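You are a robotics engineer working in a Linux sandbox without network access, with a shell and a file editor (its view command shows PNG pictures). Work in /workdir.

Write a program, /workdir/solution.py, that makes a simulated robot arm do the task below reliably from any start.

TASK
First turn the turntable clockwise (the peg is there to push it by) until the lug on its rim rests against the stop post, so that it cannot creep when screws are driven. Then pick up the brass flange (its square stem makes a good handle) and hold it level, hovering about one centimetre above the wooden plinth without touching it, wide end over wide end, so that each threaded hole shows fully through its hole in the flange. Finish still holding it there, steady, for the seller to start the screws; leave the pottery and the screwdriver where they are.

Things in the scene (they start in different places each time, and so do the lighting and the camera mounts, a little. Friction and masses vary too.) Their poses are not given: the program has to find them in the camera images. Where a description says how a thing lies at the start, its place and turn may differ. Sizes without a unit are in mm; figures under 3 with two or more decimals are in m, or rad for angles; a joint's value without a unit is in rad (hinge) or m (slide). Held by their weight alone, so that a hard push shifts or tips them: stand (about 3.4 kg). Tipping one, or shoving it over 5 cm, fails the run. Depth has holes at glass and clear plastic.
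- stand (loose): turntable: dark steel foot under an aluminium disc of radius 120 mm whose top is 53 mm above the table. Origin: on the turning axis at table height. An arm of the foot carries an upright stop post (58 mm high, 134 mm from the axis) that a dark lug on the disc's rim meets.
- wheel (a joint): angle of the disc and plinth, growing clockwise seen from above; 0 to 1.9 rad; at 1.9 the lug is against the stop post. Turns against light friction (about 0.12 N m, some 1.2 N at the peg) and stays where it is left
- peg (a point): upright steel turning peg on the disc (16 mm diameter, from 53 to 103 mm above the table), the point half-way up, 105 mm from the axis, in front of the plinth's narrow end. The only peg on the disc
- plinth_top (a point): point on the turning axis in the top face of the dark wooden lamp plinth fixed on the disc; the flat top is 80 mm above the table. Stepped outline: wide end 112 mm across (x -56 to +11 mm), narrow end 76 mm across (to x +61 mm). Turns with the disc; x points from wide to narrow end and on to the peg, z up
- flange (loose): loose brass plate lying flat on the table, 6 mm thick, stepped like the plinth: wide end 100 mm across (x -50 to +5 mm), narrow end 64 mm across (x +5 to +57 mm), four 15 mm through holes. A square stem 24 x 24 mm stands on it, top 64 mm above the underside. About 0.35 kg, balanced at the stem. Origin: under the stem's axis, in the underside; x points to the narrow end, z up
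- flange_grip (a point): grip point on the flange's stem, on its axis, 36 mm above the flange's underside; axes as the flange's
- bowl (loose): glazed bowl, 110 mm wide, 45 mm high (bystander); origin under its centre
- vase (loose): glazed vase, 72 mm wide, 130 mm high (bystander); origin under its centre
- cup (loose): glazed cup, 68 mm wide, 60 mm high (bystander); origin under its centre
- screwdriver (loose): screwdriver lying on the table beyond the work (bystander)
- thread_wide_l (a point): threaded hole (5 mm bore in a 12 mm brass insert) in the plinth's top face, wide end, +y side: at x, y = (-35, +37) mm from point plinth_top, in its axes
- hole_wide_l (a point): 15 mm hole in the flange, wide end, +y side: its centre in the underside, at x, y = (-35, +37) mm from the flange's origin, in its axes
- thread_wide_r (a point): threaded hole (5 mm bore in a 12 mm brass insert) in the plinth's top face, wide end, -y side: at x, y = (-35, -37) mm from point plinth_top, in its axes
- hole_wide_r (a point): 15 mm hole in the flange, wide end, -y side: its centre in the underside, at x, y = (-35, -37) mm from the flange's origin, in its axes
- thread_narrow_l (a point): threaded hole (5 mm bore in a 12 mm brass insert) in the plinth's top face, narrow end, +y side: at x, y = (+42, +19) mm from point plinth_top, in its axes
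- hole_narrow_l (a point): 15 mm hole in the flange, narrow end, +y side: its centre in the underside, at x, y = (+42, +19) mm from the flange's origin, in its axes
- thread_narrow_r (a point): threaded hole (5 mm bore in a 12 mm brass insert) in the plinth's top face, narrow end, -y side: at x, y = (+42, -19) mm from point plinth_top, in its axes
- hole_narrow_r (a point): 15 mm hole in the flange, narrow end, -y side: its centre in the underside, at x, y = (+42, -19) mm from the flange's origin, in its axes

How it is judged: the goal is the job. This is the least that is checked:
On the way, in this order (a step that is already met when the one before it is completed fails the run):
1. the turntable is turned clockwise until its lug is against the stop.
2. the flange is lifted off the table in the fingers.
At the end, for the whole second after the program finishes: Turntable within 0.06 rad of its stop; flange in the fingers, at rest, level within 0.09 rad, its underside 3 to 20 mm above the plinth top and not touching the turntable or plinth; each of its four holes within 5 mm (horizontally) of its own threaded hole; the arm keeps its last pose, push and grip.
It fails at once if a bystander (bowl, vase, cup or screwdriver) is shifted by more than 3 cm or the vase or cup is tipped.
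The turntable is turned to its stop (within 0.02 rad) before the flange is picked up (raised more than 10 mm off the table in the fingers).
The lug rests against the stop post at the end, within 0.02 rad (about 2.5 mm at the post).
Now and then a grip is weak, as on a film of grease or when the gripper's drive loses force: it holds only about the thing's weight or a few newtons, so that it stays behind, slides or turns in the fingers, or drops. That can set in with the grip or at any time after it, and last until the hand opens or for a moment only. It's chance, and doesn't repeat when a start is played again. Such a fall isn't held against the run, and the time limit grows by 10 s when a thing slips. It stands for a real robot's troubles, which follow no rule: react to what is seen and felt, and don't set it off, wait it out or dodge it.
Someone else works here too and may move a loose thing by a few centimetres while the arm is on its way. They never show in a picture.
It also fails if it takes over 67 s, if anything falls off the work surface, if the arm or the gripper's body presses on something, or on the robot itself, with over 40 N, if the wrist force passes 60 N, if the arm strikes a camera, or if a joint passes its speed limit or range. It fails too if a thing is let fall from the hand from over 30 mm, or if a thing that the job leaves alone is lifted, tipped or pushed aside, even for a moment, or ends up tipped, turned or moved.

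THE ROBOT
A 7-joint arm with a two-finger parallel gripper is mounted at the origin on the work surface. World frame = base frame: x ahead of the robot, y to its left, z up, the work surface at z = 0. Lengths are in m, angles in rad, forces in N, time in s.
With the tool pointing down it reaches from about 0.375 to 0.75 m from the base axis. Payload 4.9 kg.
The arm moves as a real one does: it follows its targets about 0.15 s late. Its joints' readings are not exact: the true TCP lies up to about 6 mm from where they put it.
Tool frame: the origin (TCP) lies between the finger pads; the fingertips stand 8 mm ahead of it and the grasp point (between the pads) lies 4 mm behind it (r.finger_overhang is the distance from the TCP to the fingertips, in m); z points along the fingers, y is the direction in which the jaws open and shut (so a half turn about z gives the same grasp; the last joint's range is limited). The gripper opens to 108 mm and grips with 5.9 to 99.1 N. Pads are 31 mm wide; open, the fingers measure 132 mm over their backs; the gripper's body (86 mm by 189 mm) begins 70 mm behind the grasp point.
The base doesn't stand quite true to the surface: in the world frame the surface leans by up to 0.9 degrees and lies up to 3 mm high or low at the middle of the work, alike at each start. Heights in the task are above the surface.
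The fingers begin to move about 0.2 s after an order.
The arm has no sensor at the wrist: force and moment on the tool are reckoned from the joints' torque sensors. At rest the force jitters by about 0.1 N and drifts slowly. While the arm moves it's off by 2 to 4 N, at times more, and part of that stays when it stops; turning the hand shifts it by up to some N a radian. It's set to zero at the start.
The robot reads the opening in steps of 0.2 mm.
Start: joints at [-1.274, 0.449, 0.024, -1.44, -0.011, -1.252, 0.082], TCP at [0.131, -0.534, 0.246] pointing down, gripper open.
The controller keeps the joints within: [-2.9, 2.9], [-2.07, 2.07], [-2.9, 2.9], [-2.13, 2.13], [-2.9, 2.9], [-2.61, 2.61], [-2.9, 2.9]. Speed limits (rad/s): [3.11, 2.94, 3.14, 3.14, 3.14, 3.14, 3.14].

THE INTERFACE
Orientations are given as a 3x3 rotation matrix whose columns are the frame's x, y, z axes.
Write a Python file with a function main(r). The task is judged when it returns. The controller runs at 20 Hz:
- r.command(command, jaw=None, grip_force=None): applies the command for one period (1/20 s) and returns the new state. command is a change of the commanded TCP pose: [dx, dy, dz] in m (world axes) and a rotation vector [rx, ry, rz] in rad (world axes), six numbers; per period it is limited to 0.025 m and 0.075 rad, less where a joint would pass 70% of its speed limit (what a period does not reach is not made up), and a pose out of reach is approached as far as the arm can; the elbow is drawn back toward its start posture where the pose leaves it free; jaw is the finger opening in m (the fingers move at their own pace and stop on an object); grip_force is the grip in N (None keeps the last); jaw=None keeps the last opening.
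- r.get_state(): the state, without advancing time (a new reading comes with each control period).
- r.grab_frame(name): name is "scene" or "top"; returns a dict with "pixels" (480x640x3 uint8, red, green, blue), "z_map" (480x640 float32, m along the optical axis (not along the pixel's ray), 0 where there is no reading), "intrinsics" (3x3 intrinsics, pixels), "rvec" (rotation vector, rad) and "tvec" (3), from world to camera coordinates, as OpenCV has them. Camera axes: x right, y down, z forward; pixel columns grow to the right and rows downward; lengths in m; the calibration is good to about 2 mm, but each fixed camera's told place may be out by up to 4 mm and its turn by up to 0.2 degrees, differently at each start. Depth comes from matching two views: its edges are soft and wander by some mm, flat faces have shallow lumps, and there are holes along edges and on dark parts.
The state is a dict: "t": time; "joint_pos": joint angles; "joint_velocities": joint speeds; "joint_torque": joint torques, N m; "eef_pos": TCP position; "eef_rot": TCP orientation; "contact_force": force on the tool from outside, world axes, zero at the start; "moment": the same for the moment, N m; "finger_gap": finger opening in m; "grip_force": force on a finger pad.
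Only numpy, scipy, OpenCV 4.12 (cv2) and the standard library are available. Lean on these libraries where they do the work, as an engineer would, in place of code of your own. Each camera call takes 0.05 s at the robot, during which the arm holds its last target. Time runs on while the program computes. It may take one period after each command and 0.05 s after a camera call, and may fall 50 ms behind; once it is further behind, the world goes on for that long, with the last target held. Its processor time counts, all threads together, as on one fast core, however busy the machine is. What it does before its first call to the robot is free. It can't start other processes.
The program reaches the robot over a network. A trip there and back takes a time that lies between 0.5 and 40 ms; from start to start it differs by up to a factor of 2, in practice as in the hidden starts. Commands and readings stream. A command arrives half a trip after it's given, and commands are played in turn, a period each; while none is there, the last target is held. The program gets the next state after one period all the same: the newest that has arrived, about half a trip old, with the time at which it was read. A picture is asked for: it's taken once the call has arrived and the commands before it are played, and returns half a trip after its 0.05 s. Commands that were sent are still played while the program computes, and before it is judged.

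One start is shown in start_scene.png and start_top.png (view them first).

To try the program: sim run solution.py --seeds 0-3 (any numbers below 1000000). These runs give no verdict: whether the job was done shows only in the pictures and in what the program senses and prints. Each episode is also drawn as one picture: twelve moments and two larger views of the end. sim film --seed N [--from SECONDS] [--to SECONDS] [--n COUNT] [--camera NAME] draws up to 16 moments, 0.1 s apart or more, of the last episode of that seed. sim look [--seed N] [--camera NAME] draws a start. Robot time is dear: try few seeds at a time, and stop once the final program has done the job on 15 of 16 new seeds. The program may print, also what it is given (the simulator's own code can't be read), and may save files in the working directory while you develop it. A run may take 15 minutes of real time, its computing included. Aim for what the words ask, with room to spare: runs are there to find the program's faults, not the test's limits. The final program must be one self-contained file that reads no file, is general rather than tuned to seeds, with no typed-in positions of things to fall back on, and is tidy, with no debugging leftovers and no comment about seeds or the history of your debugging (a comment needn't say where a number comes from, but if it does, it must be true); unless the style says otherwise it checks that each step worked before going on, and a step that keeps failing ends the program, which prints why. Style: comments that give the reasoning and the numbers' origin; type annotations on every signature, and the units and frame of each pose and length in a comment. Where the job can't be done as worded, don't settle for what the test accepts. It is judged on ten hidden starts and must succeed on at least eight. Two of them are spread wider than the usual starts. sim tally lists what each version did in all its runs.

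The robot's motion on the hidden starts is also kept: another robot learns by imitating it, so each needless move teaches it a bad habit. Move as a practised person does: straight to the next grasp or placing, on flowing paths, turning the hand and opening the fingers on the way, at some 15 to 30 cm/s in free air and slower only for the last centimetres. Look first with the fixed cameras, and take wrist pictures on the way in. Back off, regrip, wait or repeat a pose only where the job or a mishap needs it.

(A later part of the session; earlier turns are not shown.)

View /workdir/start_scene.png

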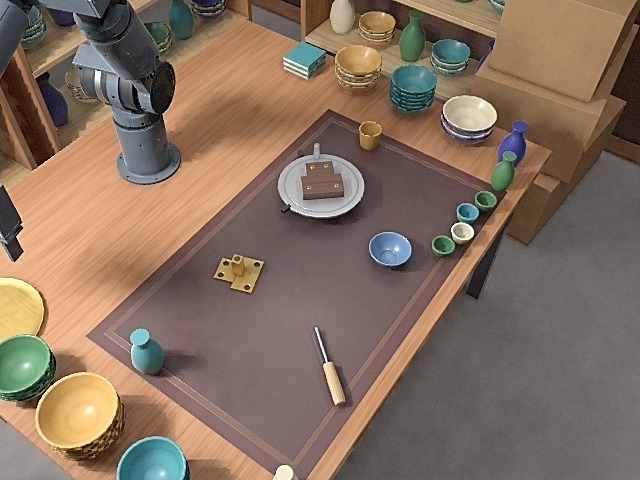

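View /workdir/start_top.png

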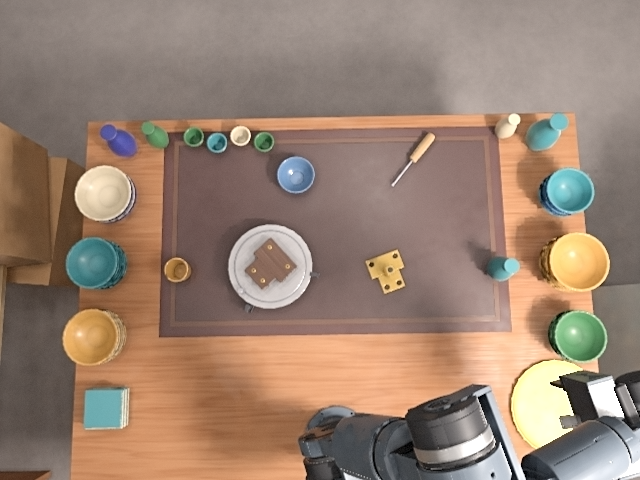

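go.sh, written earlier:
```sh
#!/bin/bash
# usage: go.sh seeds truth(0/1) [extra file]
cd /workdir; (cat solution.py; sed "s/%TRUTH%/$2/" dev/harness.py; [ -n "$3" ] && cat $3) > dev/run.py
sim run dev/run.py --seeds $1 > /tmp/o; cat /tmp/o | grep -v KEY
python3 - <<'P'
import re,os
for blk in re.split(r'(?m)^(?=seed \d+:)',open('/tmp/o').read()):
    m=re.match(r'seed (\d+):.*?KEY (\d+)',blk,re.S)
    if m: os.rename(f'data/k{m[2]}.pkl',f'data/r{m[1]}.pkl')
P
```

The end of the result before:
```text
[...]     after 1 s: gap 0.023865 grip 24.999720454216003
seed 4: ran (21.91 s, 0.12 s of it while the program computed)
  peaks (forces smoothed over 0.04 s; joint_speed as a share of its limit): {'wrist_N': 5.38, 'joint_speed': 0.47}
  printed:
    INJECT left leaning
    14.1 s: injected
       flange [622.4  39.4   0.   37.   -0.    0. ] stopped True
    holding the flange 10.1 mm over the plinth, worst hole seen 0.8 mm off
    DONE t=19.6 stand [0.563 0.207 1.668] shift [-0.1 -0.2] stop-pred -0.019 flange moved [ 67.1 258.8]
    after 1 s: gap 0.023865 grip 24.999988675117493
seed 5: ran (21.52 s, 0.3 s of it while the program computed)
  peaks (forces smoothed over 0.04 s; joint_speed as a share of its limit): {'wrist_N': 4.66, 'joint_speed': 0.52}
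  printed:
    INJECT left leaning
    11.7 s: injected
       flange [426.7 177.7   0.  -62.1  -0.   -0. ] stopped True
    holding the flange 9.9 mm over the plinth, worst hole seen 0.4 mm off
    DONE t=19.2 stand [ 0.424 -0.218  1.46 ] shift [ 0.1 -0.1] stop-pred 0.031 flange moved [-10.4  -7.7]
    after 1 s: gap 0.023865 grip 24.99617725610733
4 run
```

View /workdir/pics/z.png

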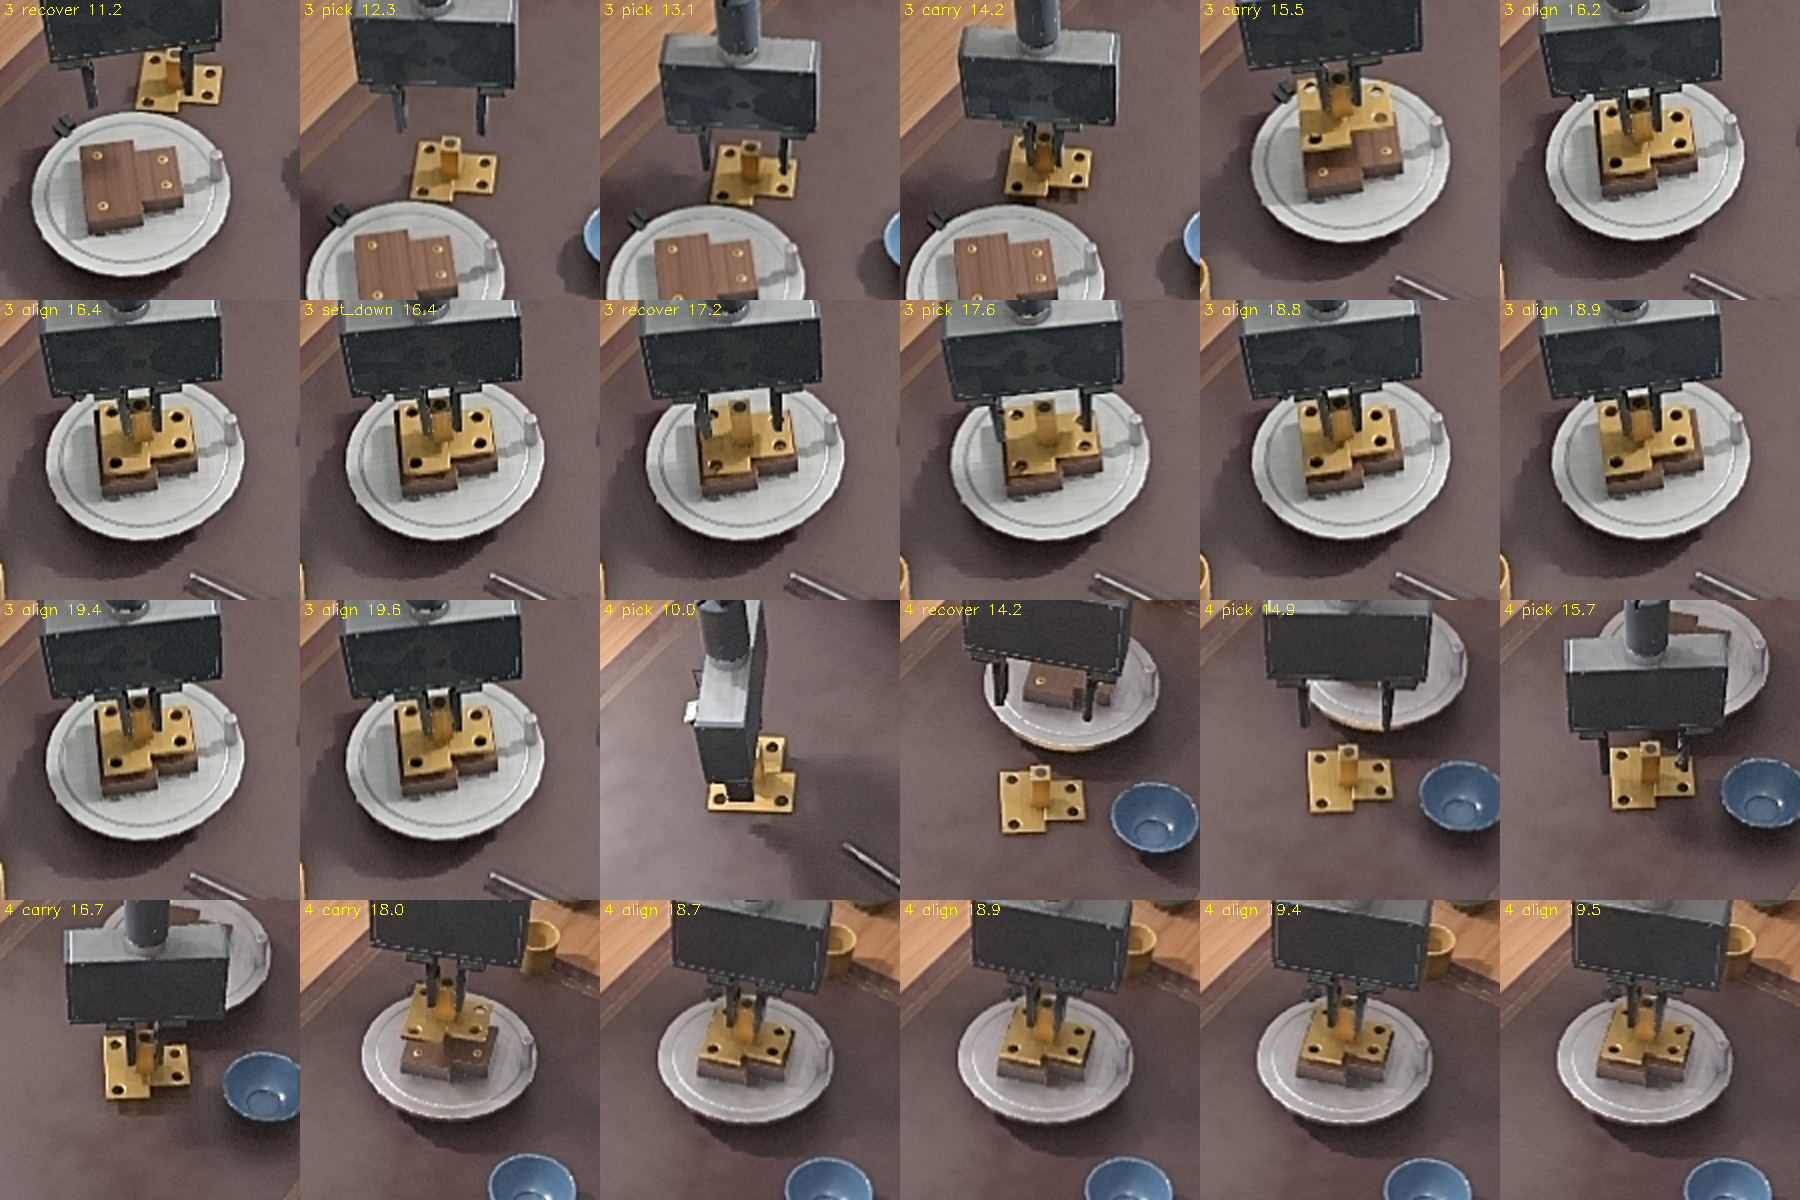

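```bash
cd /workdir && cat -n solution.py | sed -n 1,520p
```

```bash
cd /workdir && cat -n solution.py | sed -n 520,1100p
```

```bash
cd /workdir && sim tally | tail -40; ls; cat dev/go.sh
```

```text
     1	"""Turn the turntable to its stop, then hold the flange a centimetre over the plinth, hole over hole.
     2	
     3	Cameras and arm are each out by more than the 5 mm that a hole may be off, so the last step
     4	compares flange and plinth in the same camera, where those errors cancel.
     5	
     6	Frames: the "table frame" is the world frame with z counted from the table's surface. A "pose" is
     7	(x, y, z, yaw, tilt x, tilt y) in the table frame, in m and rad: a turn about z, then a rotation
     8	vector (tilt x, tilt y, 0). The hand's pose is that of the TCP with z pointing up the wrist and
     9	y along the jaws' travel.
    10	"""
    11	from __future__ import annotations
    12	
    13	from collections import deque
    14	from copy import copy
    15	from dataclasses import dataclass
    16	from typing import Any, Callable, Iterable
    17	
    18	import cv2
    19	import numpy as np
    20	from scipy.spatial.transform import Rotation
    21	
    22	cv2.setNumThreads(1)  # processor time counts for all threads together
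    23	
    24	Array = np.ndarray
    25	
    26	# ---------------------------------------------------------------- the things
    27	# From the task's description; m, in each thing's own frame, whose origin is at table height.
    28	DISC_RADIUS, DISC_TOP, PLINTH_TOP = 0.120, 0.053, 0.080
    29	PEG_ORBIT, PEG_RADIUS, PEG_TOP = 0.105, 0.008, 0.103
    30	POST_ORBIT, POST_TOP = 0.134, 0.058
    31	PLATE, STEM_WIDTH, STEM_TOP = 0.006, 0.024, 0.064
    32	HOLES = np.array([[-35, 37], [-35, -37], [42, 19], [42, -19]]) / 1000
    33	HOLE_RADIUS, INSERT_RADIUS = 0.0075, 0.006
    34	HOVER = 0.010  # m from the plinth's top to the flange's underside
    35	WHEEL_RANGE = 1.9  # rad
    36	POST_AT_STOP = 2.11  # rad counter-clockwise from the peg to the post once the lug is on it; measured in pictures
    37	
    38	
    39	def stepped(x0: float, x1: float, x2: float, wide: float, narrow: float) -> Array:
    40	    """Counter-clockwise corners (m, own frame) of a stepped outline given in mm."""
    41	    w, n = wide / 2, narrow / 2
    42	    return np.array([[x0, -w], [x1, -w], [x1, -n], [x2, -n], [x2, n], [x1, n], [x1, w], [x0, w]]) / 1000
    43	
    44	
    45	PLINTH_OUTLINE = stepped(-56, 11, 61, 112, 76)
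    46	FLANGE_OUTLINE = stepped(-50, 5, 57, 100, 64)
    47	FLANGE_RADIUS = float(np.linalg.norm(FLANGE_OUTLINE, axis=1).max())  # m
    48	
    49	
    50	# ---------------------------------------------------------------- geometry
    51	def wrap(angle: float) -> float:
    52	    """The same angle (rad) within +-pi."""
    53	    return (angle + np.pi) % (2 * np.pi) - np.pi
    54	
    55	
    56	def heading(angle: float | Array) -> Array:
    57	    """Horizontal unit vector(s) at an angle (rad) from the x axis."""
    58	    return np.stack([np.cos(angle), np.sin(angle)], -1)
    59	
    60	
    61	def bearing(vector: Array) -> float:
    62	    """Angle (rad) of a vector's horizontal part from the x axis."""
    63	    return float(np.arctan2(vector[1], vector[0]))
    64	
    65	
    66	def apart(a: Array, b: Array) -> float:
    67	    """Horizontal distance (m) between two points or poses in the same frame."""
    68	    return float(np.linalg.norm(a[:2] - b[:2]))
    69	
    70	
    71	def turned(points: Array, angle: float) -> Array:
    72	    """Points (..., 2) turned counter-clockwise about the origin by an angle (rad)."""
    73	    c, s = np.cos(angle), np.sin(angle)
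    74	    return points @ np.array([[c, s], [-s, c]])
    75	
    76	
    77	def at_height(points: Array, z: float) -> Array:
    78	    """Points (..., 2) given the height z; m, frame unchanged."""
    79	    return np.concatenate([points, np.full((*points.shape[:-1], 1), z)], -1)
    80	
    81	
    82	def level_pose(xy: Array, z: float, yaw: float) -> Array:
    83	    """The untilted pose at xy and z (m) with a yaw (rad)."""
    84	    return np.array([xy[0], xy[1], z, yaw, 0.0, 0.0])
    85	
    86	
    87	def tilt(pose: Array) -> float:
    88	    """How far (rad) a pose is from level."""
    89	    return float(np.hypot(pose[4], pose[5]))
    90	
    91	
    92	def axes(pose: Array) -> Array:
    93	    """A pose's rotation matrix, from its own frame to the table frame."""
    94	    return cv2.Rodrigues(np.array([pose[4], pose[5], 0.0]))[0] @ cv2.Rodrigues(np.array([0.0, 0.0, pose[3]]))[0]
    95	
    96	
    97	def place(pose: Array, points: Array) -> Array:
    98	    """Points (m, the pose's own frame) in the table frame."""
    99	    return points @ axes(pose).T + pose[:3]
   100	
   101	
   102	def pose_of(position: Array, rotation: Array, near_yaw: float) -> Array:
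   103	    """The pose of a position (m) and rotation matrix, with its yaw within pi of near_yaw (rad)."""
   104	    up = rotation[:, 2]
   105	    lean = np.arctan2(np.hypot(up[0], up[1]), up[2]) * heading(bearing(up) + np.pi / 2)
   106	    yaw = bearing(cv2.Rodrigues(-np.r_[lean, 0.0])[0] @ rotation[:, 0])
   107	    return np.r_[position, near_yaw + wrap(yaw - near_yaw), lean]
   108	
   109	
   110	def compose(a: Array, b: Array) -> Array:
   111	    """The pose b, given in a's own frame, in the frame that a is given in."""
   112	    return pose_of(place(a, b[:3]), axes(a) @ axes(b), a[3] + b[3])
   113	
   114	
   115	def inverse(pose: Array) -> Array:
   116	    """The pose of the outer frame in the pose's own frame."""
   117	    back = axes(pose).T
   118	    return pose_of(-back @ pose[:3], back, -pose[3])
   119	
   120	
   121	def raised(pose: Array, by: float) -> Array:
   122	    """The pose moved along its own z axis (m)."""
   123	    return np.r_[pose[:3] + by * axes(pose)[:, 2], pose[3:]]
   124	
   125	
   126	# ---------------------------------------------------------------- cameras
   127	# m, table frame: where the arm can reach with the tool down, and a margin.
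   128	WORK_CENTRE, WORK_HALF = np.array([0.54, 0.0]), np.array([0.28, 0.54])
   129	CELL = 0.003  # m, grid of the plan views: about one pixel of either camera
   130	
   131	
   132	def in_work_area(points: Array, share: float = 1.0) -> Array:
   133	    """Which points (m, table frame) lie over the work area, shrunk to a share of its size."""
   134	    return (np.abs(points[..., :2] - WORK_CENTRE) < share * WORK_HALF).all(-1)
   135	
   136	
   137	class Camera:
   138	    """A fixed camera, referred to the table as it sees it, which takes out its errors of height and tilt."""
   139	
   140	    def __init__(self, frame: dict[str, Array]) -> None:
   141	        rotation = cv2.Rodrigues(frame["rvec"])[0]
   142	        eye = -rotation.T @ frame["tvec"]  # m, world frame
   143	        back = rotation.T @ np.linalg.inv(frame["intrinsics"])  # pixel to ray, per m of depth
   144	        v, u = np.indices(frame["z_map"].shape)
   145	        rays = u[::4, ::4, None] * back[:, 0] + v[::4, ::4, None] * back[:, 1] + back[:, 2]
   146	        cloud = (eye + rays * frame["z_map"][::4, ::4, None]).reshape(-1, 3)
   147	        inside = in_work_area(cloud, 0.85)
   148	        cloud = cloud[inside]
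   149	        red, green, blue = np.median(frame["pixels"][::4, ::4].reshape(-1, 3)[inside], 0)
   150	        # Brass is yellower than the mat by some 0.3 on this scale; warm light lowers both.
   151	        self.yellow = float(min((2 * green - red - blue) / green + 0.17, 0.0))
   152	        design = at_height(cloud[:, :2], 1.0)
   153	        self.plane = np.zeros(3)  # world z of the table = plane . (x, y, 1), m
   154	        for band in (0.025, 0.012, 0.009, 0.009):  # m; the depth noise measures about 3.5 mm
   155	            flat = np.abs(cloud[:, 2] - design @ self.plane) < band
   156	            self.plane = np.linalg.lstsq(design[flat], cloud[flat, 2], rcond=None)[0]
   157	        level = np.eye(3)
   158	        level[2, :2] = -self.plane[:2]
   159	        self.eye = level @ eye - [0, 0, self.plane[2]]  # m, table frame
   160	        self.back = level @ back
   161	        self.forward = np.linalg.inv(self.back)
   162	        self.fall = (u * self.back[2, 0] + v * self.back[2, 1] + self.back[2, 2]).astype(np.float32)
   163	
   164	    def project(self, points: Array) -> Array:
   165	        """Pixels (column, row) of points (m, table frame)."""
   166	        q = (points - self.eye) @ self.forward.T
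   167	        return q[..., :2] / q[..., 2:]
   168	
   169	    def slide(self, pose: Array, z: float) -> Array:
   170	        """The pose moved along its line of sight to the height z (m)."""
   171	        ray = pose[:3] - self.eye
   172	        return np.r_[pose[:3] + ray * (z - pose[2]) / ray[2], pose[3:]]
   173	
   174	
   175	def sample(image: Array, pixels: Array, mode: int = cv2.INTER_LINEAR) -> Array:
   176	    """Values of an image at a two-dimensional array of pixels (column, row)."""
   177	    return cv2.remap(image, pixels.astype(np.float32), None, mode, borderMode=cv2.BORDER_REPLICATE)
   178	
   179	
   180	class View:
   181	    """One picture as smoothed colour, a mask of brass and height above the table (m)."""
   182	
   183	    def __init__(self, camera: Camera, frame: dict[str, Array]) -> None:
   184	        self.camera = camera
   185	        colour = frame["pixels"].astype(np.float32)
   186	        self.colour = cv2.GaussianBlur(colour, (5, 5), 0.7)
   187	        red, green, blue = cv2.split(colour)
   188	        # Brass lies between orange and yellow; the woods and the mat are redder, aluminium and glare paler.
   189	        yellow = 2 * green - red - blue > camera.yellow * green
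   190	        self.brass = (yellow & (red > green - 10) & (blue < 0.9 * green)).astype(np.float32)
   191	        # Thin holes take the depth behind them; wide ones (dark parts of the arm) stay 0 and so count as very high.
   192	        depth = frame["z_map"]
   193	        depth = np.where(depth > 0, depth, cv2.dilate(depth, np.ones((3, 3))))
   194	        self.height = cv2.medianBlur(np.float32(camera.eye[2]) + camera.fall * depth, 3)
   195	        # Depth edges wander by a pixel or two, so whatever may hide something is grown by that much.
   196	        self.cover = cv2.dilate(self.height, np.ones((5, 5)))
   197	
   198	    def cloud(self, mask: Array) -> Array:
   199	        """The points (m, table frame) that the masked pixels show."""
   200	        v, u = np.nonzero(mask)
   201	        rays = at_height(np.c_[u, v], 1.0) @ self.camera.back.T
   202	        return self.camera.eye + rays * ((self.height[v, u] - self.camera.eye[2]) / rays[:, 2])[:, None]
   203	
   204	    def without(self, flange: Array) -> View:
   205	        """This picture with the flange, at a pose, marked as hiding whatever is there."""
   206	        corners = self.camera.project(place(flange, at_height(FLANGE_OUTLINE, PLATE / 2)))
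   207	        outline, view = [np.round(corners).astype(np.int32)], copy(self)
   208	        view.cover = cv2.polylines(cv2.fillPoly(self.cover.copy(), outline, 1.0), outline, True, 1.0, 4)
   209	        return view
   210	
   211	    def plan(self, pose: Array, z: float, half: float | Array, shape: Array) -> tuple[Array, Array]:
   212	        """How far (m) the scene rises over the plane z (m) of a pose's frame, and where it is brass.
   213	
   214	        Rows run along that frame's y, columns along its x; a template of this shape can move by +- half (m).
   215	        """
   216	        nx, ny = np.round(np.ones(2) * half / CELL).astype(int) + len(shape) // 2
   217	        grid = CELL * np.dstack(np.meshgrid(np.arange(-nx, nx + 1), np.arange(-ny, ny + 1)))
   218	        points = place(pose, at_height(grid, z))
   219	        pixels = self.camera.project(points)
   220	        return sample(self.height, pixels) - points[..., 2], sample(self.brass, pixels)
   221	
   222	
   223	# ---------------------------------------------------------------- coarse search by templates
   224	YAWS = np.arange(48) * 2 * np.pi / 48  # rad; half a step is under 5 mm at a corner, which the edge fit takes up
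   225	
   226	
   227	def template(outline: Array, band: float) -> Array:
   228	    """+1 inside an outline (m, about the template's centre) and -1 in a band (m) around it."""
   229	    n = int((np.linalg.norm(outline, axis=1).max() + band) / CELL) + 1
   230	    inside = np.zeros((2 * n + 1, 2 * n + 1), np.uint8)
   231	    cv2.fillPoly(inside, [np.round((outline / CELL + n) * 16).astype(np.int32)], 1, shift=4)
   232	    shape = 2.0 * inside - (cv2.distanceTransform(1 - inside, cv2.DIST_L2, 5) * CELL <= band)
   233	    return (shape / np.abs(shape).sum()).astype(np.float32)
   234	
   235	
   236	DISC_TEMPLATE = template(DISC_RADIUS * heading(YAWS), 0.03)
   237	PLINTH_TEMPLATES = [template(turned(PLINTH_OUTLINE, yaw), 0.02) for yaw in YAWS]
   238	FLANGE_TEMPLATES = [template(turned(FLANGE_OUTLINE, yaw), 0.015) for yaw in YAWS]
   239	
   240	
   241	def matches(evidence: Array, templates: list[Array]) -> list[Array]:
   242	    """Poses, in the plan view's frame, at which templates (one for each of the first YAWS) fit; best first."""
   243	    scores, poses = [], []
   244	    for shape, yaw in zip(templates, YAWS):
   245	        response = cv2.matchTemplate(evidence.astype(np.float32), shape, cv2.TM_CCORR)
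   246	        _, score, _, cell = cv2.minMaxLoc(response)
   247	        scores.append(score)
   248	        poses.append(level_pose(CELL * (np.array(cell) - np.array(response.shape[::-1]) // 2), 0.0, yaw))
   249	    peaks = (scores >= np.roll(scores, 1)) & (scores >= np.roll(scores, -1))
   250	    return [poses[i] for i in np.argsort(scores)[::-1] if peaks[i]]
   251	
   252	
   253	# ---------------------------------------------------------------- fine fit to edges
   254	# An edge is a row (x, y, z, normal x, normal y, either): a point (m, own frame), its normal from the bright
   255	# side to the dark one, and 1 if the other side may be the brighter after all.
   256	def outline_edges(outline: Array, z: float) -> Array:
   257	    """Edges every 3 mm along a bright face's outline at height z (m, own frame), clear of the corners."""
   258	    rows = []
   259	    for a, b in zip(outline, np.roll(outline, -1, 0)):
   260	        length = np.linalg.norm(b - a)
   261	        along = (b - a) / length
   262	        rows += [[*(a + s * along), z, along[1], -along[0], 0] for s in np.arange(0.004, length - 0.003, CELL)]
   263	    return np.array(rows)
   264	
   265	
   266	def circle_edges(centres: Array, radius: float, z: float, count: int) -> Array:
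   267	    """Edges around bright circles at height z (m, own frame)."""
   268	    ring = heading(np.arange(count) * 2 * np.pi / count)
   269	    return np.vstack([np.c_[at_height(centre + radius * ring, z), ring, np.zeros(count)] for centre in centres])
   270	
   271	
   272	DARK_INSIDE = np.array([1, 1, 1, -1, -1, 1])
   273	PLATE_EDGES = outline_edges(FLANGE_OUTLINE, PLATE)
   274	HOLE_EDGES = circle_edges(HOLES, HOLE_RADIUS, PLATE, 16) * DARK_INSIDE
< truncated lines 275-306 >
...ew: View, groups: list[Array], pose: Array, ceiling: float, reaches: tuple[float, ...],
   307	              may_tilt: bool = False, sides: Array | None = None) -> Fit:
   308	    """Move a model from a first pose onto the picture's edges, keeping its height.
   309	
   310	    Each round seeks the edges within one of the reaches (pixels). What is higher than the ceiling
   311	    (m, own frame) hides the model. Glare makes bright faces look larger, so each group of edges may
   312	    also swell by an amount of its own. Each column of sides marks the edges of one upright face,
   313	    which may show together about that far (m) higher or lower.
   314	    """
   315	    camera, edges = view.camera, np.vstack(groups)
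   316	    swell = np.repeat(np.eye(len(groups)), [len(group) for group in groups], 0)
   317	    sides = np.zeros((len(edges), 0)) if sides is None else sides
   318	    # The damping keeps the equations solvable and the swelling to a fraction of a pixel, and can lock the tilt.
   319	    damping = np.diag([1e3, 1e3, *[1e3 if may_tilt else 1e13] * 2, 1e3, *[40] * len(groups), *[0.3] * sides.shape[1]])
   320	    for reach in reaches:
   321	        points, rotation = place(pose, edges[:, :3]), axes(pose)
   322	        pixels = camera.project(points)
   323	        depth = (points - camera.eye) @ camera.forward[2]
   324	        flow = (camera.forward[:2] - pixels[:, :, None] * camera.forward[2]) / depth[:, None, None]  # pixels per m
   325	        along = np.einsum("nij,nj->ni", flow, np.c_[-edges[:, 4], edges[:, 3]] @ rotation[:, :2].T)
   326	        across = np.c_[-along[:, 1], along[:, 0]] / np.linalg.norm(along, axis=1, keepdims=True)
   327	        miss, found = edge_offsets(view, pixels, across, edges[:, 5], reach)
   328	        limit = place(pose, at_height(edges[:, :2], ceiling))[:, 2]
   329	        shown = sample(view.cover, pixels[None], cv2.INTER_NEAREST)[0] < limit
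   330	        gain = np.einsum("ni,nij->nj", across, flow)
   331	        design = np.c_[gain[:, :2], np.cross(points - pose[:3], gain) / LEVER, swell, sides * (gain @ rotation[:, 2:])]
   332	        change = np.zeros(design.shape[1])
   333	        for width in (reach, reach / 2, reach / 3):  # reweighted least squares, closing in on the inliers
   334	            weight = (found & shown) / (1 + ((miss - design @ change) / width) ** 2) ** 2
   335	            normal = design.T @ (weight[:, None] * design) + damping
   336	            change = np.linalg.solve(normal, design.T @ (weight * miss))
   337	        pose = pose_of(pose[:3] + [*change[:2], 0], cv2.Rodrigues(change[2:5] / LEVER)[0] @ rotation, pose[3])
   338	    on_edge = found & shown & (np.abs(miss - design @ change) < 0.6)
   339	    variance = np.diag(np.linalg.inv(normal))[[0, 1, 4]].sum()  # m^2 for an error of one pixel; half is assumed
   340	    return Fit(pose, on_edge.sum() / max(shown.sum(), 1), 0.5 * np.sqrt(variance))
   341	
   342	
   343	def best(fits: Iterable[Fit | None]) -> Fit | None:
   344	    """Of the fits that can be trusted, the one that agrees most with the picture; level is likelier than tilted."""
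   345	    trusted = [fit for fit in fits if fit and fit.good()]
   346	    return max(trusted, key=lambda fit: fit.agree - 0.5 * tilt(fit.pose), default=None)
   347	
   348	
   349	# ---------------------------------------------------------------- seeing the turntable
   350	def fit_stand(view: View, pose: Array) -> Fit:
   351	    """Refine the turntable's pose: its axis at table height and the plinth's yaw."""
   352	    towards = turned(view.camera.eye[:2] - pose[:2], -pose[3])
   353	    # A side of the plinth that faces the camera meets the bright disc at its foot, the others at their top.
   354	    plinth = PLINTH_EDGES.copy()
   355	    plinth[plinth[:, 3:5] @ towards < 0, 2] = DISC_TOP
   356	    # The disc's own side blurs the part of the rim that squarely faces the camera.
   357	    rim = RIM_EDGES[RIM_EDGES[:, 3:5] @ towards < 0.15]
   358	    return fit_edges(view, [plinth, INSERT_EDGES, rim], pose, PLINTH_TOP + 0.012, (3.5, 2.5, 1.5, 1.5))
   359	
   360	
   361	def find_stand(view: View, centre: Array, half: float | Array) -> Fit | None:
   362	    """Seek the turntable with its axis in centre +- half (m, table frame): the disc first, then the plinth on it."""
   363	    origin = level_pose(centre, 0.0, 0.0)
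   364	    rise, _ = view.plan(origin, DISC_TOP, half, DISC_TEMPLATE)
   365	    # Evidence is +1 for a surface at the right height, -1 for one below it and 0 where the place is hidden.
   366	    evidence = 1.0 * (rise < PLINTH_TOP - DISC_TOP + 0.012) - 2.0 * (rise < -0.012)
   367	    origin = compose(origin, matches(evidence, [DISC_TEMPLATE])[0])
   368	    rise, _ = view.plan(origin, PLINTH_TOP, 0.006, PLINTH_TEMPLATES[0])
   369	    guesses = matches(1.0 * (rise < 0.012) - 2.0 * (rise < -0.008), PLINTH_TEMPLATES)
   370	    return best(fit_stand(view, compose(origin, guess)) for guess in guesses[:3])
   371	
   372	
   373	def see_stand(view: View, near: Array) -> Fit | None:
   374	    """The turntable, last at a pose near, if enough of it shows: half hidden, its yaw can come out 0.04 rad wrong."""
   375	    fit = fit_stand(view, near)
   376	    if fit.agree < 0.6:
   377	        fit = find_stand(view, near, 0.08)
   378	    if fit is None or fit.agree < 0.6 or fit.spread > 0.0007:
   379	        return None
   380	    return Fit(level_pose(fit.pose, 0.0, near[3] + wrap(fit.pose[3] - near[3])), fit.agree, fit.spread)
   381	
   382	
   383	def find_stop(view: View, stand: Array) -> float | None:
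   384	    """The yaw (rad, table frame) that the plinth will have at the stop, from the post beside the turntable's pose."""
   385	    angles = np.arange(POST_AT_STOP - WHEEL_RANGE - 0.1, POST_AT_STOP + 0.06, 0.005)  # ends short of the lug
   386	    radii = POST_ORBIT + np.arange(-0.003, 0.0061, 0.001)
   387	    ring = place(stand, at_height(radii[:, None, None] * heading(angles), POST_TOP - 0.003))
   388	    height = sample(view.height, view.camera.project(ring))
   389	    solid = (np.clip((height - 0.025) / 0.02, 0, 1) * (height < POST_TOP + 0.012)).mean(0)
   390	    smooth = np.convolve(solid, np.ones(21) / 21, "same")  # about the post's width
   391	    if smooth.max() < 0.4:
   392	        return None
   393	    near = np.abs(angles - angles[np.argmax(smooth)]) < 0.125
   394	    return stand[3] + np.average(angles[near], weights=solid[near]) - POST_AT_STOP
   395	
   396	
   397	# ---------------------------------------------------------------- seeing the flange
   398	def well_inside(x: float, y: float) -> bool:
   399	    """Whether a point (m, flange frame) is far enough from outline, holes and stem for soft depth edges to miss it."""
   400	    return (cv2.pointPolygonTest(FLANGE_OUTLINE.astype(np.float32), (x, y), True) > 0.009
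   401	            and np.linalg.norm(HOLES - [x, y], axis=1).min() > HOLE_RADIUS + 0.007
   402	            and max(abs(x), abs(y)) > STEM_WIDTH / 2 + 0.006)
   403	
   404	
   405	PLATE_POINTS = np.array([[x, y, PLATE] for x in np.arange(-0.05, 0.06, 0.002) for y in np.arange(-0.05, 0.05, 0.002)
   406	                         if well_inside(x, y)])  # m, flange frame
   407	
   408	
   409	def fit_flange(view: View, pose: Array, may_tilt: bool = False) -> Fit:
   410	    """Refine the flange's pose, keeping its height."""
   411	    edges = np.vstack([PLATE_EDGES, HOLE_EDGES])
   412	    in_hole = np.arange(len(edges)) >= len(PLATE_EDGES)
   413	    # Where the plate's side or a hole's wall faces the camera, the picture's edge lies at its top if it is
   414	    # dark (over the mat) and at its foot if it is lit (over the disc). Only the other edges are sure.
   415	    facing = edges[:, 3:5] @ ((view.camera.eye - pose[:3]) @ axes(pose))[:2] > 0
   416	    edges[facing, 2] = PLATE / 2
   417	    edges[:, 5] = ~in_hole  # the disc can be brighter than the plate
   418	    faces = np.c_[in_hole, ~in_hole[:, None] & (np.abs(edges[:, 3:5]) > 0.5)] & facing[:, None]
   419	    return fit_edges(view, [edges[~in_hole], edges[in_hole]], pose, PLATE + 0.02, (2.0, 1.5, 1.5),
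   420	                     may_tilt, faces * PLATE / 2)
   421	
   422	
   423	def at_seen_height(view: View, pose: Array) -> Array:
   424	    """The flange's pose moved along the line of sight to where the depth picture has its plate (good to 1 mm)."""
   425	    points = place(pose, PLATE_POINTS)
   426	    pixels = view.camera.project(points)[None]
   427	    rise = sample(view.height, pixels)[0] - points[:, 2]
   428	    shown = sample(view.cover, pixels, cv2.INTER_NEAREST)[0] - points[:, 2] < 0.02
   429	    # Checked against touching the plinth, the soft depth edges make the plate read 0.8 mm low.
   430	    return view.camera.slide(pose, pose[2] + np.median(rise[shown]) + 0.0008) if shown.any() else pose
   431	
   432	
   433	def match_flange(view: View, near: Array, half: float, templates: list[Array], may_tilt: bool = False) -> Fit | None:
   434	    """Seek the flange within +- half (m) of a pose, in that pose's plane, and measure its height too."""
   435	    rise, brass = view.plan(near, PLATE, half, templates[0])
   436	    evidence = (2 * brass * (rise > -0.02) - 1) * (rise < 0.015)  # 0 where hidden
   437	    # The plate's sides draw the template toward the camera, and a hole is only 4 pixels deep, too few
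   438	    # for a long reach of the edge fit; so that is started from several places along the line of sight.
   439	    away = np.r_[heading(bearing(near[:3] - view.camera.eye)), 0, 0, 0, 0]
   440	    fits = [fit_flange(view, compose(near, guess) + shift * away)
   441	            for guess in matches(evidence, templates)[:3] for shift in (-0.001, 0.0025, 0.006)]
   442	    return best([fit_flange(view, at_seen_height(view, max(fits, key=lambda fit: fit.agree).pose), may_tilt)])
   443	
   444	
   445	def plate_plane(points: Array) -> Array:
   446	    """A pose of the flange (yaw unknown) whose plate holds most of the points (m, table frame), by random sampling."""
   447	    design = at_height(points[:, :2] - points[:, :2].mean(0), 1.0)
   448	    triples = np.random.default_rng(0).integers(len(points), size=(80, 3))
   449	    planes = np.einsum("nij,nj->ni", np.linalg.pinv(design[triples]), points[triples, 2])
   450	    plane = planes[np.argmax((np.abs(design @ planes.T - points[:, 2:]) < 0.004).sum(0))]
   451	    for _ in range(2):
   452	        flat = np.abs(design @ plane - points[:, 2]) < 0.005
   453	        plane = np.linalg.lstsq(design[flat], points[flat, 2], rcond=None)[0]
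   454	    rotation = Rotation.align_vectors([-plane[0], -plane[1], 1.0], [0.0, 0.0, 1.0])[0].as_matrix()
   455	    return raised(pose_of(points[flat].mean(0), rotation, 0.0), -PLATE)
   456	
   457	
   458	def find_flange(view: View, near: Array) -> Fit | None:
   459	    """Seek the flange, lying anyhow face up, among the brass-coloured patches, from the one nearest a pose."""
   460	    brass = (view.brass > 0) & (view.height < 0.25)
   461	    _, labels, stats, _ = cv2.connectedComponentsWithStats(brass.astype(np.uint8))
   462	    points, labels = view.cloud(brass), labels[brass]
   463	    large = np.flatnonzero(stats[1:, cv2.CC_STAT_AREA] > 150) + 1  # the whole flange covers some 1000 pixels
   464	    centres = [np.median(points[labels == label], 0) for label in large]
   465	    # Height counts most: it tells the plate from pottery of the same colour.
   466	    centres = sorted(filter(in_work_area, centres), key=lambda c: np.linalg.norm((c - near[:3]) * [1, 1, 10]))
   467	    for centre in centres[:4]:
   468	        patch = points[np.linalg.norm(points - centre, axis=1) < FLANGE_RADIUS]
   469	        if len(patch) < 100:
   470	            continue
   471	        plane, fits = plate_plane(patch), []
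   472	        if tilt(plane) < 0.25:  # the depth picture's lumps and soft edges can make a level plate lean that much
   473	            fits.append(match_flange(view, level_pose(plane, plane[2], 0.0), 0.03, FLANGE_TEMPLATES))
   474	        if tilt(plane) > 0.1:  # edges tell a tilt by foreshortening, which shows only from the side
   475	            oblique = apart(view.camera.eye, plane) > 0.4 * view.camera.eye[2]
   476	            fits.append(match_flange(view, plane, 0.03, FLANGE_TEMPLATES, may_tilt=oblique))
   477	        if any(fits):
   478	            return best(fits)
   479	    return None
   480	
   481	
   482	def see_flange(view: View, near: Array, lying: bool = False) -> Array | None:
   483	    """The flange's pose, sought first within the 2 cm of a pose that camera and arm may differ by, then anywhere."""
   484	    # A lying flange may have tipped or turned, and end for end it still agrees with 0.6 of the edges.
   485	    fit = None if lying and tilt(near) > 0.1 else match_flange(view, near, 0.021, FLANGE_TEMPLATES[:1])
   486	    if fit is None or (lying and fit.agree < 0.7):
   487	        fit = best([fit, find_flange(view, near)])
   488	    return np.r_[fit.pose[:3], near[3] + wrap(fit.pose[3] - near[3]), fit.pose[4:]] if fit else None
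   489	
   490	
   491	def support(flange: Array) -> float | None:
   492	    """The height (m) of the table or the plinth, if a seen pose of the flange says that it lies flat on one."""
   493	    return next((z for z in (0.0, PLINTH_TOP) if -0.009 < flange[2] - z < 0.005 and tilt(flange) < 0.1), None)
   494	
   495	
   496	def see_lying_flange(view: View, near: Array) -> Array | None:
   497	    """The pose of the flange that last lay at a pose near; a support's height is trusted over the measured one."""
   498	    pose = see_flange(view, near, lying=True)
   499	    z = None if pose is None else support(pose)
   500	    return pose if z is None else fit_flange(view, level_pose(view.camera.slide(pose, z), z, pose[3])).pose
   501	
   502	
   503	# ---------------------------------------------------------------- paths
   504	PERIOD = 0.05  # s
   505	FAST, SLOW = 0.28, 0.12  # m/s in free air, and close to things
   506	SPIN = 1.35  # rad/s, under the controller's 1.5
   507	ACCELERATION = 0.7  # m/s^2
   508	SWEEP = FLANGE_RADIUS + 0.015  # m around the TCP that the flange or the open fingers take up, with a margin
   509	CLEARANCE = 0.015  # m kept over what is passed
   510	INNER_REACH = 0.40  # m from the base axis, a little outside the arm's 0.375
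   511	
   512	
   513	def rounded(start: Array, corner: Array, end: Array) -> Array:
   514	    """Rows along the parabola from start to end that cuts a corner; units and frame are the arguments'."""
   515	    t = np.linspace(0, 1, 25)[:, None]
   516	    return (1 - t) ** 2 * start + 2 * t * (1 - t) * corner + t ** 2 * end
   517	
   518	
   519	def timed(path: Array, speed: float, first: float, last: float, acceleration: float = ACCELERATION) -> Array:
   520	    """One pose per period along a path of poses, at up to speed, entering at first and leaving at last (m/s)."""
```

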